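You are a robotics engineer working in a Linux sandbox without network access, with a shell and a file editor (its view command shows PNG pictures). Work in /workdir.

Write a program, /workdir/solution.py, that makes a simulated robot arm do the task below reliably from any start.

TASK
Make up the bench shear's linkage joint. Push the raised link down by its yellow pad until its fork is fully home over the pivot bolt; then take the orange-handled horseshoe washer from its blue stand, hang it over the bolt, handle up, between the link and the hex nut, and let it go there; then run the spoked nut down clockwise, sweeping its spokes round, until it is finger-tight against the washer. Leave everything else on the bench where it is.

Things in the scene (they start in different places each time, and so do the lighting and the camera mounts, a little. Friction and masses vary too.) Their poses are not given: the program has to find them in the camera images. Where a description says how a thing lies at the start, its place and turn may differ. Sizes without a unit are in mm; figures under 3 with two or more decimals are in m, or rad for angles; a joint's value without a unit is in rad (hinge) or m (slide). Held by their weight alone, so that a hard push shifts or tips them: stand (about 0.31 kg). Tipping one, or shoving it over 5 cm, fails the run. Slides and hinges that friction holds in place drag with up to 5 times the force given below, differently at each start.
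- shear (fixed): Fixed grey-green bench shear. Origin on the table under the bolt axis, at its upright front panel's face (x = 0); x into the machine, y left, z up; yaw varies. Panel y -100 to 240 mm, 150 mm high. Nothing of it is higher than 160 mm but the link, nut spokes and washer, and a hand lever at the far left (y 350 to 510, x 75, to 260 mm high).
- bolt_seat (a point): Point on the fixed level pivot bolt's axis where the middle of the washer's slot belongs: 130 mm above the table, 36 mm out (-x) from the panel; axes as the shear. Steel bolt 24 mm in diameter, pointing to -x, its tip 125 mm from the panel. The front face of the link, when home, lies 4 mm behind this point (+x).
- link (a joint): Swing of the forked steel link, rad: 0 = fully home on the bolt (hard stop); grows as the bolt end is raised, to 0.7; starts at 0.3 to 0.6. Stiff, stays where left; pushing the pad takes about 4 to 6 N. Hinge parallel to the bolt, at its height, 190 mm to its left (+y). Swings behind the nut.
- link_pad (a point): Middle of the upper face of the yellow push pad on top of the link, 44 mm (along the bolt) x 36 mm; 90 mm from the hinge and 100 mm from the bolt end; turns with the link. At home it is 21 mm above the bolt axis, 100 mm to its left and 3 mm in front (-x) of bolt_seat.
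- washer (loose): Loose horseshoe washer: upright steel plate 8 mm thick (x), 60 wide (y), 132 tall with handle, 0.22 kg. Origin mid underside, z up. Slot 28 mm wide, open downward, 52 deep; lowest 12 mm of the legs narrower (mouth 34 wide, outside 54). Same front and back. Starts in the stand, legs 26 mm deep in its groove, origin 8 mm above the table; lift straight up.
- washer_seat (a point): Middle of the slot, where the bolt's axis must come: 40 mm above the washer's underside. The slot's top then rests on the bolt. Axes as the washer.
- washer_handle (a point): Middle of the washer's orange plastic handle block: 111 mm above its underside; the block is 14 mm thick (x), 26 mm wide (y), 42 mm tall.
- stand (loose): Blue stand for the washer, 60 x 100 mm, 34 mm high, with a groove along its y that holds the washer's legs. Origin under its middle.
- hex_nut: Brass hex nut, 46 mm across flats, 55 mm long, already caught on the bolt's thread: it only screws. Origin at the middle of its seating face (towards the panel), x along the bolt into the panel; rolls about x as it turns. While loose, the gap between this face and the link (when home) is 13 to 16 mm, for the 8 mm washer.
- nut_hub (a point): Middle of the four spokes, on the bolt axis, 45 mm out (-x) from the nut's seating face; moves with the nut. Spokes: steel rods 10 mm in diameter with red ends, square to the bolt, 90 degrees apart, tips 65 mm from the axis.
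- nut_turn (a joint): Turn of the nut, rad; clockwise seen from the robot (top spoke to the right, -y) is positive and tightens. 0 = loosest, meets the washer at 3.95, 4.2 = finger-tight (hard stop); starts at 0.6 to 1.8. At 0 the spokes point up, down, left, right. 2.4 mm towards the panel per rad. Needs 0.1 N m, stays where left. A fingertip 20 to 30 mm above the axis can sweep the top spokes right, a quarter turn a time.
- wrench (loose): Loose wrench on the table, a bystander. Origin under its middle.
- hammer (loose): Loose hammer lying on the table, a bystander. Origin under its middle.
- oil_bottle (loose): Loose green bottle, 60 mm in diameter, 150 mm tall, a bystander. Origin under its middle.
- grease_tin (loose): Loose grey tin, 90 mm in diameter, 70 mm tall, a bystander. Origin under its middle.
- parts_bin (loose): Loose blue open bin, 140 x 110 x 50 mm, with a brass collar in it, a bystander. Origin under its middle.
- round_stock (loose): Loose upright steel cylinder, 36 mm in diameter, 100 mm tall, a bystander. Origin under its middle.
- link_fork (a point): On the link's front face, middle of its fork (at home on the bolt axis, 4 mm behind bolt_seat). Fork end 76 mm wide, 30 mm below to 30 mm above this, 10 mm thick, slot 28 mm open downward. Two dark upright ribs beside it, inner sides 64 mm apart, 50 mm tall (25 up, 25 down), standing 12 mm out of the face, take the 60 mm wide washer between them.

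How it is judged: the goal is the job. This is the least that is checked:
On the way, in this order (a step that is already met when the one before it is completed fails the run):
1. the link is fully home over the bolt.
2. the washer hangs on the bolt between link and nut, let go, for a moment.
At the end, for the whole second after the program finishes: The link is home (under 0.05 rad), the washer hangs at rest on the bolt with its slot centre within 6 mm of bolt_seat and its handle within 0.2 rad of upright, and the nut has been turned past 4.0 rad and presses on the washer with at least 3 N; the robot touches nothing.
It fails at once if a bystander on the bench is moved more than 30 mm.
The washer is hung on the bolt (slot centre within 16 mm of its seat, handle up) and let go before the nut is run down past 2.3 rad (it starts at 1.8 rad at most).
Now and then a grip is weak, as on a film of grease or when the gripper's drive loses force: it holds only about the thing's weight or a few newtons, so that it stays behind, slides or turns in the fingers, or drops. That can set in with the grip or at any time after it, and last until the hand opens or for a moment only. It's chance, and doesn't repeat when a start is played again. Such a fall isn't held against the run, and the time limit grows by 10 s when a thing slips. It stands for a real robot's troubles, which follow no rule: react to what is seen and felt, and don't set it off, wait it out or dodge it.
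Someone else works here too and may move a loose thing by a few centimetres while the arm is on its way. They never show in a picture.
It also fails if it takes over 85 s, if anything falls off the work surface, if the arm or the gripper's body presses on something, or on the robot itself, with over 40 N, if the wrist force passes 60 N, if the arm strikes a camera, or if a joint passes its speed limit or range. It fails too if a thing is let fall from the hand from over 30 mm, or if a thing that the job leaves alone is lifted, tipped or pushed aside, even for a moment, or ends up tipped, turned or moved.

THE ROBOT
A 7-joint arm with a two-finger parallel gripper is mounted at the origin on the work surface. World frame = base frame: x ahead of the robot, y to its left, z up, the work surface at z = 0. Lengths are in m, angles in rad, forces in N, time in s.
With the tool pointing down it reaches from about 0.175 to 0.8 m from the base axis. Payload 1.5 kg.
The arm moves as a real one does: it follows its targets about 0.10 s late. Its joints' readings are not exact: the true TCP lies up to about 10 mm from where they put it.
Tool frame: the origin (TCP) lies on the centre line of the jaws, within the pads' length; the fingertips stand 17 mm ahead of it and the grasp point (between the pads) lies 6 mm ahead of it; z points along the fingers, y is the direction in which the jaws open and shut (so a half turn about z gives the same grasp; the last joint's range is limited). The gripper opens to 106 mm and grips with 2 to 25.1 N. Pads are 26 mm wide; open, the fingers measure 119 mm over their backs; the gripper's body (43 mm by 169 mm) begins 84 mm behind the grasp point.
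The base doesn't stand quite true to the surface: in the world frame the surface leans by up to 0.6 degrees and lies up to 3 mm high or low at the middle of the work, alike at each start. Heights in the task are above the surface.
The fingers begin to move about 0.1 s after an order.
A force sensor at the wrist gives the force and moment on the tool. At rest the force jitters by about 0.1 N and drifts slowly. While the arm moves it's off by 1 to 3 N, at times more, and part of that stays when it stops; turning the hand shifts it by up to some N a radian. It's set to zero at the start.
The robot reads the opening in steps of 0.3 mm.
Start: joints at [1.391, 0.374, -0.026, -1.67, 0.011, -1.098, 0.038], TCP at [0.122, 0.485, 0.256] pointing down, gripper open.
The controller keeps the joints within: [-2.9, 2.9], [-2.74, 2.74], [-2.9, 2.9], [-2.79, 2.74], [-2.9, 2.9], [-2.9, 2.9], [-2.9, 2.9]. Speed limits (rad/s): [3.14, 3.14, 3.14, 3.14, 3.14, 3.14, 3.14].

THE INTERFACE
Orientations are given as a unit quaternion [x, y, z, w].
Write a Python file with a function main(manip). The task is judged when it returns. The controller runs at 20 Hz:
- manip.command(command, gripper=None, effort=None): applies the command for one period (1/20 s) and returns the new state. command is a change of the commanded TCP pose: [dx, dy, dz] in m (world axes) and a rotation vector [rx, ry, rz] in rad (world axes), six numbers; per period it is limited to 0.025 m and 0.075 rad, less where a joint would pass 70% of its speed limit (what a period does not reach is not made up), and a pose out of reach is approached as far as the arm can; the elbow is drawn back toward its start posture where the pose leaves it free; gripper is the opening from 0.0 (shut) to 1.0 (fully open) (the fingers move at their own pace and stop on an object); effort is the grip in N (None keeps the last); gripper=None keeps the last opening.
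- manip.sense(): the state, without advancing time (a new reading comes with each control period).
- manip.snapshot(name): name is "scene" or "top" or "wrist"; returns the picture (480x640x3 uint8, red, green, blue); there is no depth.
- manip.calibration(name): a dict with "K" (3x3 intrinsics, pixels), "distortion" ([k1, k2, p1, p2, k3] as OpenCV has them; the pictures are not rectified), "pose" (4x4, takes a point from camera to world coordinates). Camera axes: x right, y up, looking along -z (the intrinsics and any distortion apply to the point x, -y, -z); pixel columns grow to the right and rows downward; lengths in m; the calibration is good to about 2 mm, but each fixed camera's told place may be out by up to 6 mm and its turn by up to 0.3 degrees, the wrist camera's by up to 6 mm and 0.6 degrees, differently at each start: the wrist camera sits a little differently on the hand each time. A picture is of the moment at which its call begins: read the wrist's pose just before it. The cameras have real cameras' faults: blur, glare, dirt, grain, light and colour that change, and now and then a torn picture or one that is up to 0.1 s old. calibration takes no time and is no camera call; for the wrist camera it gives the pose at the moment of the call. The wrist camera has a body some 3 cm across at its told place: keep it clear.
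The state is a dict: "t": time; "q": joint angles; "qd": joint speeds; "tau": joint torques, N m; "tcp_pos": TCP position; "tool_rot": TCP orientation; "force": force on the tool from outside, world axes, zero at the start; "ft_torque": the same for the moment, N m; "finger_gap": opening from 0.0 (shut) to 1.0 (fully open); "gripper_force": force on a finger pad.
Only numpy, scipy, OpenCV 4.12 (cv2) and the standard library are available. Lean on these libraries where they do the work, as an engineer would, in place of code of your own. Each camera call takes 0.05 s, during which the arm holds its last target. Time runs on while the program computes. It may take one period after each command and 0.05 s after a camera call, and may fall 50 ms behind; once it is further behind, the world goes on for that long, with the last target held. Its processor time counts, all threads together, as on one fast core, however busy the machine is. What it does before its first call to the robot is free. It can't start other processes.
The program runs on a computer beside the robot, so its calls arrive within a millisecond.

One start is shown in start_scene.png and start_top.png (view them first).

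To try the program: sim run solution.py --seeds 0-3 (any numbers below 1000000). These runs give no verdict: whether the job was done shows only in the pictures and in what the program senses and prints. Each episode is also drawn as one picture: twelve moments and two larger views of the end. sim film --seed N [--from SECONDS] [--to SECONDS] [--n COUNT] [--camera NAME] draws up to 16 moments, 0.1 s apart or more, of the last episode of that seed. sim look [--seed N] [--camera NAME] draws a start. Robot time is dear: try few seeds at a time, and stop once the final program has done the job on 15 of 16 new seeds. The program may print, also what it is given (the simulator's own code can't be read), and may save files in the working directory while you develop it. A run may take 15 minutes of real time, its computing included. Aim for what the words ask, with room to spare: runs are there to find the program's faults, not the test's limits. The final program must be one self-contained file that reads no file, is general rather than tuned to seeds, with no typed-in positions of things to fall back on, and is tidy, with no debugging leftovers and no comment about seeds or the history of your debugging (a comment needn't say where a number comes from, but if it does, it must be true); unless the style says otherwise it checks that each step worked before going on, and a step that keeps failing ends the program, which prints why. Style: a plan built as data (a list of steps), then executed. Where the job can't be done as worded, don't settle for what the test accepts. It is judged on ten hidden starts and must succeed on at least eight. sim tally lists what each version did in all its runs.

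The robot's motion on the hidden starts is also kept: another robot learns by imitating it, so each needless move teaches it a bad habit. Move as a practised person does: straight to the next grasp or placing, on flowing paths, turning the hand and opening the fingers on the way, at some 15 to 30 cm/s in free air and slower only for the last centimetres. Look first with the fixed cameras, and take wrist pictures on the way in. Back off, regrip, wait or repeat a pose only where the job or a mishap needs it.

View /workdir/start_scene.png

View /workdir/start_top.png

```bash
cd /workdir; ls -la; sim --help; sim run --help; sim look --help; sim film --help; nproc; python3 -V; pip list 2>/dev/null
```

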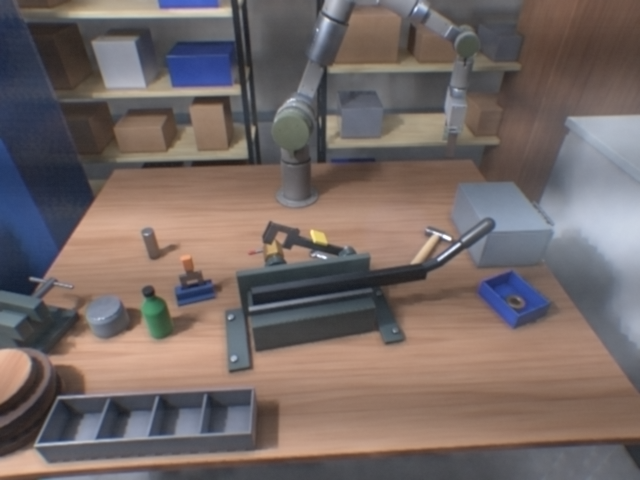

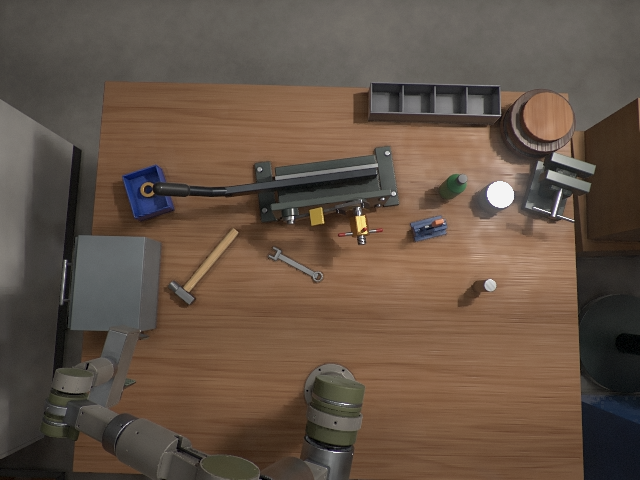

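```text
total 700
drwxr-xr-x  3 agent agent   4096 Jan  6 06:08 .
drwxr-xr-x 23 root  root    4096 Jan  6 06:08 ..
drwxr-xr-x  2 agent agent   4096 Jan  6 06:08 pics
-rw-r--r--  1 agent agent 321152 Jan  1  1970 start_scene.png
-rw-r--r--  1 agent agent 378766 Jan  1  1970 start_top.png
usage: sim [-h] {run,look,film,tally} ...

positional arguments:
  {run,look,film,tally}

options:
  -h, --help            show this help message and exit
usage: sim run [-h] [--seeds SEEDS] [--film] program

positional arguments:
  program

options:
  -h, --help     show this help message and exit
  --seeds SEEDS
  --film
usage: sim look [-h] [--seed SEED] [--camera CAMERA]

options:
  -h, --help       show this help message and exit
  --seed SEED
  --camera CAMERA
usage: sim film [-h] [--seed SEED] [--from START] [--to STOP] [--n N]
                [--camera CAMERA]

options:
  -h, --help       show this help message and exit
  --seed SEED
  --from START
  --to STOP
  --n N
  --camera CAMERA
4
Python 3.13.15
```

```bash
cd /workdir; for s in 0 1 2; do sim look --seed $s; done; sim look --seed 0 --camera wrist; sim look --seed 0 --camera top; ls pics; python3 -c "import scipy,cv2,numpy;print(scipy.__version__,cv2.__version__,numpy.__version__)"; python3 -c "import matplotlib"; sim tally
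```

```text
picture: /workdir/pics/look_1.png
picture: /workdir/pics/look_2.png
picture: /workdir/pics/look_3.png
picture: /workdir/pics/look_4.png
picture: /workdir/pics/look_5.png
look_1.png
look_2.png
look_3.png
look_4.png
look_5.png
1.16.1 4.12.0 2.3.5
no runs yet
Traceback (most recent call last):
  File "<string>", line 1, in <module>
    import matplotlib
ModuleNotFoundError: No module named 'matplotlib'
```

View /workdir/pics/look_1.png

View /workdir/pics/look_4.png

View /workdir/pics/look_5.png

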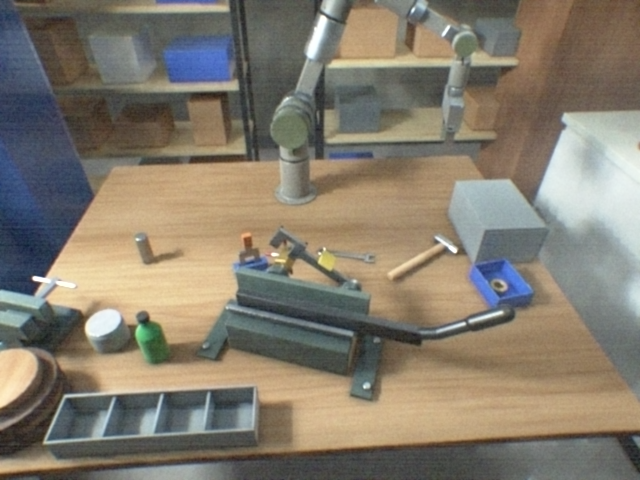

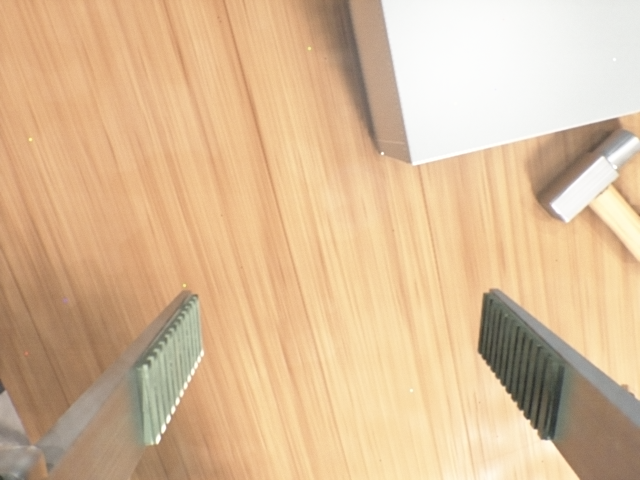

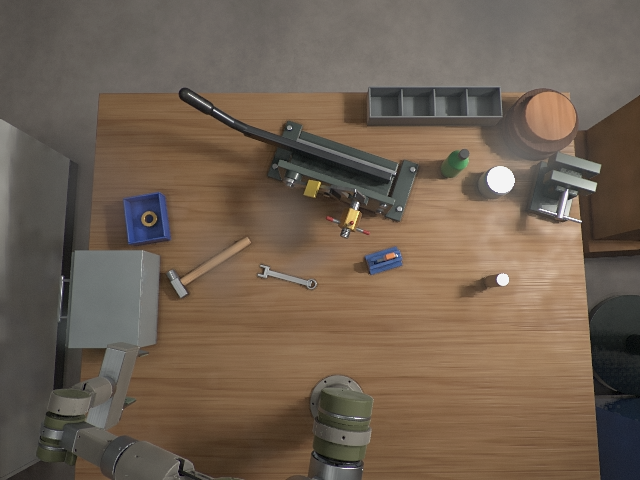

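```bash
cd /workdir; mkdir -p d; cat > probe.py <<'E'
import numpy as np, cv2, pickle, time, os
def main(m):
    np.set_printoptions(precision=4,suppress=True)
    s=m.sense(); print(s)
    d={'s':s}
    for n in ['top','scene','wrist']:
        c=m.calibration(n); print(n,c)
        d[n]=(c,[m.snapshot(n) for _ in range(3)])
    k=len([f for f in os.listdir('/workdir/d') if f.startswith('p')])
    pickle.dump(d,open('/workdir/d/p%d_%d.pkl'%(k,int(time.time()*1000)%100000),'wb'))
E
sim run probe.py --seeds 0-1; ls d
```

```text
seed 0: ran (1.75 s)
  peaks (forces smoothed over 0.04 s; joint_speed as a share of its limit): {'wrist_N': 0.08, 'joint_speed': 0.0}
  printed:
    {'t': 0.0, 'q': array([ 1.3914,  0.3738, -0.0252, -1.6697,  0.0127, -1.0985,  0.0378]), 'qd': array([-0.0042, -0.0012, -0.004 ,  0.0004, -0.0002,  0.0017,  0.0006]), 'tau': array([ -0.1117, -25.9705,  -1.6951,  10.6044,  -0.654 ,   0.0765,
             0.0094]), 'tcp_pos': array([0.1211, 0.4851, 0.2553]), 'tool_rot': array([ 0.7886,  0.6148, -0.0008, -0.0007]), 'force': array([0., 0., 0.]), 'ft_torque': array([-0.0026, -0.0017, -0.004 ]), 'gripper_force': 0.0, 'finger_gap': 0.9997357992073976}
    top {'K': array([[463.7067,   0.    , 321.42  ],
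           [  0.    , 463.8733, 239.5933],
           [  0.    ,   0.    ,   1.    ]]), 'distortion': array([ 0.0087, -0.0566, -0.0003,  0.0001,  0.0376]), 'pose': array([[-0.0073,  0.9908, -0.1349,  0.2908],
           [-1.    , -0.007 ,  0.0029,  0.0485],
           [ 0.002 ,  0.1349,  0.9909,  1.3942],
           [ 0.    ,  0.    ,  0.    ,  1.    ]])}
    scene {'K': array([[422.92,   0.  , 319.5 ],
           [  0.  , 422.92, 239.5 ],
           [  0.  ,   0.  ,   1.  ]]), 'distortion': array([-0.05,  0.06,  0.  ,  0.  ,  0.  ]), 'pose': array([[ 0.0682, -0.6317,  0.7722,  1.3374],
           [ 0.9977,  0.039 , -0.0562, -0.0041],
           [ 0.0053,  0.7742,  0.6329,  0.88  ],
           [ 0.    ,  0.    ,  0.    ,  1.    ]])}
    wrist {'K': array([[432.4,   0. , 320.5],
           [  0. , 432.2, 239.9],
           [  0. ,   0. ,   1. ]]), 'distortion': array([-0.028 ,  0.0185,  0.    ,  0.    ,  0.    ]), 'pose': array([[ 0.9695,  0.2367,  0.0639,  0.1332],
           [-0.2452,  0.9387,  0.2422,  0.5518],
           [-0.0026, -0.2504,  0.9681,  0.3923],
           [ 0.    ,  0.    ,  0.    ,  1.    ]])}
seed 1: ran (1.75 s)
  peaks (forces smoothed over 0.04 s; joint_speed as a share of its limit): {'wrist_N': 0.08, 'joint_speed': 0.0}
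  printed:
    {'t': 0.0, 'q': array([ 1.3914,  0.3738, -0.0252, -1.6697,  0.0127, -1.0985,  0.0378]), 'qd': array([-0.0039, -0.0005, -0.0003,  0.002 ,  0.    ,  0.0002,  0.0011]), 'tau': array([ -0.1104, -25.9605,  -1.6903,  10.6163,  -0.6451,   0.0804,
             0.0092]), 'tcp_pos': array([0.1211, 0.4851, 0.2553]), 'tool_rot': array([ 0.7886,  0.6148, -0.0008, -0.0007]), 'force': array([0., 0., 0.]), 'ft_torque': array([ 0.0039, -0.009 ,  0.0027]), 'gripper_force': 0.0, 'finger_gap': 0.9997357992073976}
    top {'K': array([[463.7067,   0.    , 321.42  ],
           [  0.    , 463.8733, 239.5933],
           [  0.    ,   0.    ,   1.    ]]), 'distortion': array([ 0.0087, -0.0566, -0.0003,  0.0001,  0.0376]), 'pose': array([[-0.02  ,  0.9895, -0.1429,  0.2734],
           [-0.9998, -0.0203, -0.0007,  0.059 ],
           [-0.0036,  0.1429,  0.9897,  1.4154],
           [ 0.    ,  0.    ,  0.    ,  1.    ]])}
    scene {'K': array([[422.92,   0.  , 319.5 ],
           [  0.  , 422.92, 239.5 ],
           [  0.  ,   0.  ,   1.  ]]), 'distortion': array([-0.05,  0.06,  0.  ,  0.  ,  0.  ]), 'pose': array([[ 0.0998, -0.6125,  0.7842,  1.34  ],
           [ 0.995 ,  0.0556, -0.0832, -0.0255],
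           [ 0.0073,  0.7885,  0.615 ,  0.8417],
           [ 0.    ,  0.    ,  0.    ,  1.    ]])}
    wrist {'K': array([[432.4,   0. , 320.5],
           [  0. , 432.2, 239.9],
           [  0. ,   0. ,   1. ]]), 'distortion': array([-0.028 ,  0.0185,  0.    ,  0.    ,  0.    ]), 'pose': array([[ 0.9695,  0.2367,  0.0639,  0.1332],
           [-0.2452,  0.9387,  0.2422,  0.5518],
           [-0.0026, -0.2504,  0.9681,  0.3923],
           [ 0.    ,  0.    ,  0.    ,  1.    ]])}
2 run
p0_61287.pkl
p1_61310.pkl
```

```bash
cd /workdir; for s in 3 4 5 6 7 8 9 10 11 12 13 14; do sim look --seed $s --camera top; done >/dev/null; ls pics; cat > z.py <<'E'
import cv2,numpy as np
ims=[cv2.imread(f'pics/look_{i}.png') for i in range(6,18)]
c=[cv2.resize(i[110:330,220:480],None,fx=2,fy=2,interpolation=cv2.INTER_CUBIC) for i in ims]
cv2.imwrite('z.png',np.vstack([np.hstack(c[i:i+4]) for i in (0,4,8)]))
i=cv2.imread('start_top.png')
cv2.imwrite('z2.png',cv2.resize(i[140:270,250:470],None,fx=6,fy=6,interpolation=cv2.INTER_CUBIC))
E
python3 z.py
```

View /workdir/z.png

View /workdir/z2.png

```text
look_1.png
look_10.png
look_11.png
look_12.png
look_13.png
look_14.png
look_15.png
look_16.png
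look_17.png
look_2.png
look_3.png
look_4.png
look_5.png
look_6.png
look_7.png
look_8.png
look_9.png
```

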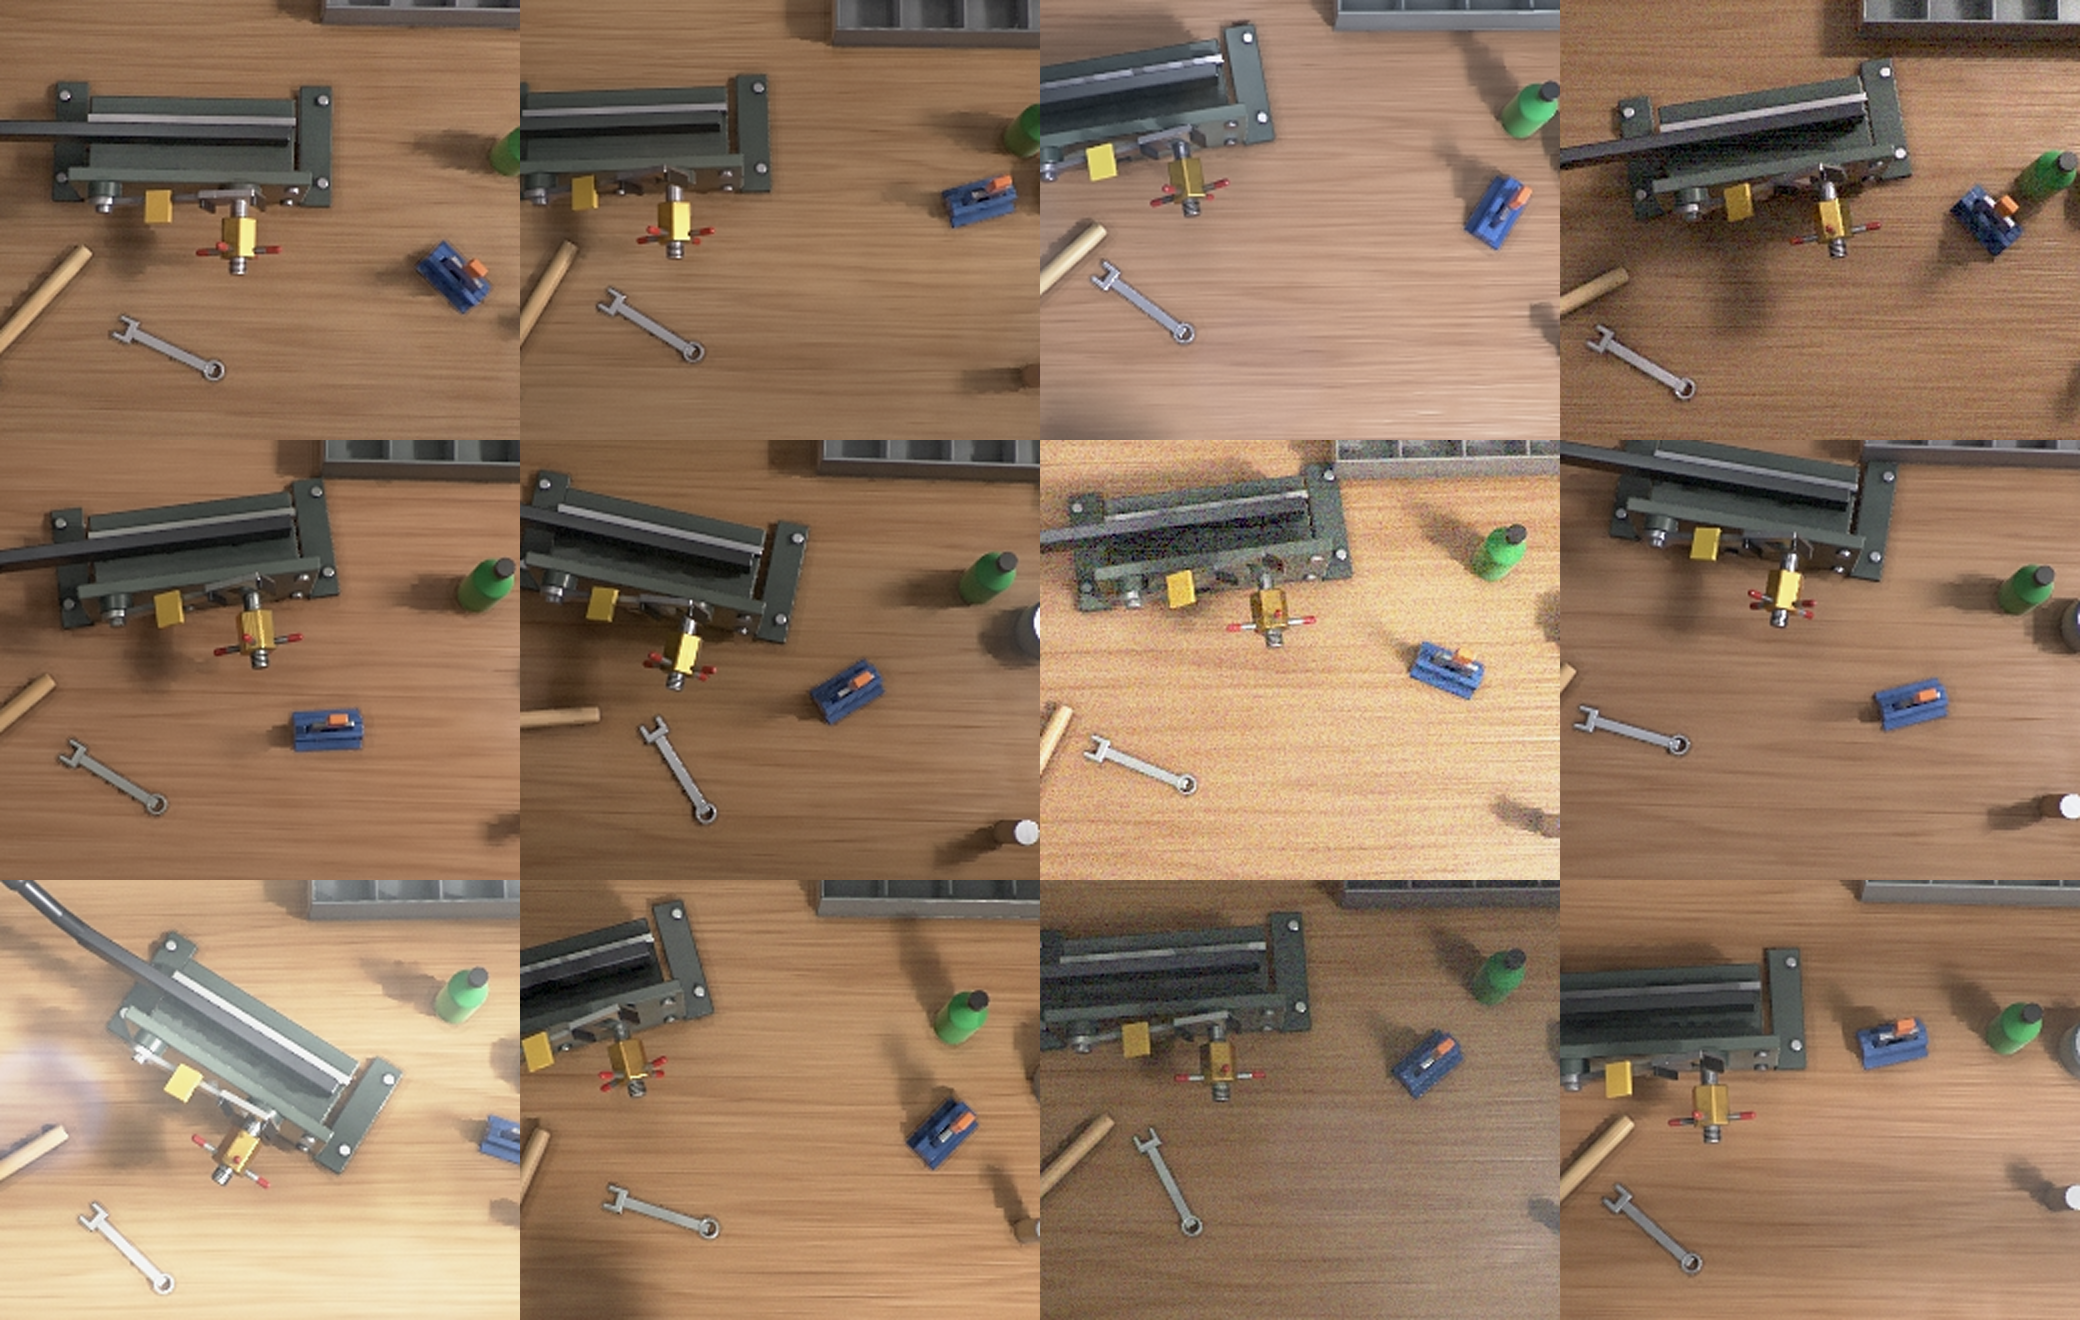

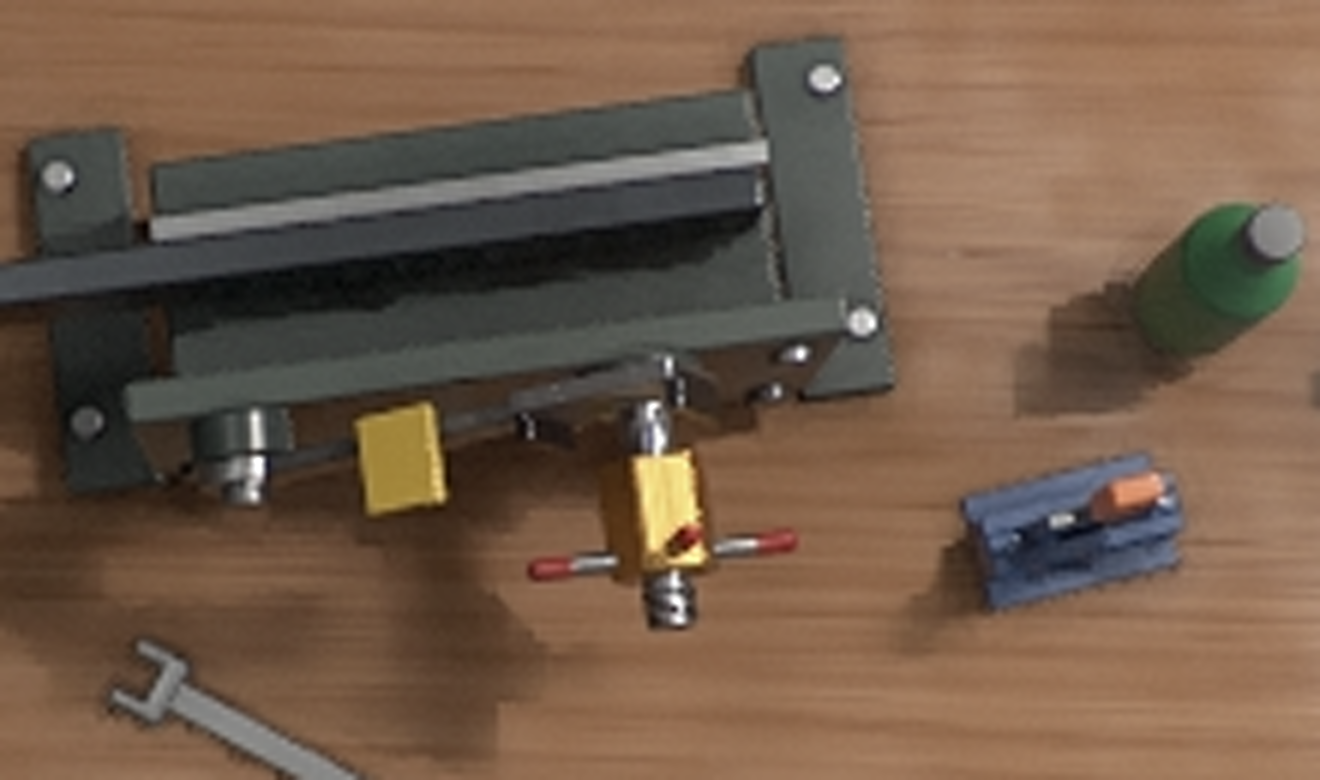

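```bash
cd /workdir; cat > u.py <<'E'
import pickle,glob,cv2,numpy as np
np.set_printoptions(precision=4,suppress=True,linewidth=150)
def ray(c,uv):
    n=cv2.undistortPoints(np.array([[uv]],float),c['K'],c['distortion'])[0,0]
    return c['pose'][:3,3],c['pose'][:3,:3]@np.array([n[0],-n[1],-1])
def atz(c,uv,z):
    o,d=ray(c,uv); return o+d*(z-o[2])/d[2]
E
python3 -c "
from u import *
d=pickle.load(open(glob.glob('d/p0*')[0],'rb'));c=d['top'][0]
print(atz(c,(345,235),.13),atz(c,(358,197),.13),atz(c,(313,189),.19),atz(c,(392,258),.135),atz(c,(364,259),.03),atz(c,(397,246),.03))"
```

```text
[ 0.4753 -0.0204  0.13  ] [ 0.582  -0.0581  0.13  ] [0.5907 0.0663 0.19  ] [ 0.4103 -0.1473  0.135 ] [ 0.4179 -0.0809  0.03  ] [ 0.4558 -0.1795  0.03  ]
```

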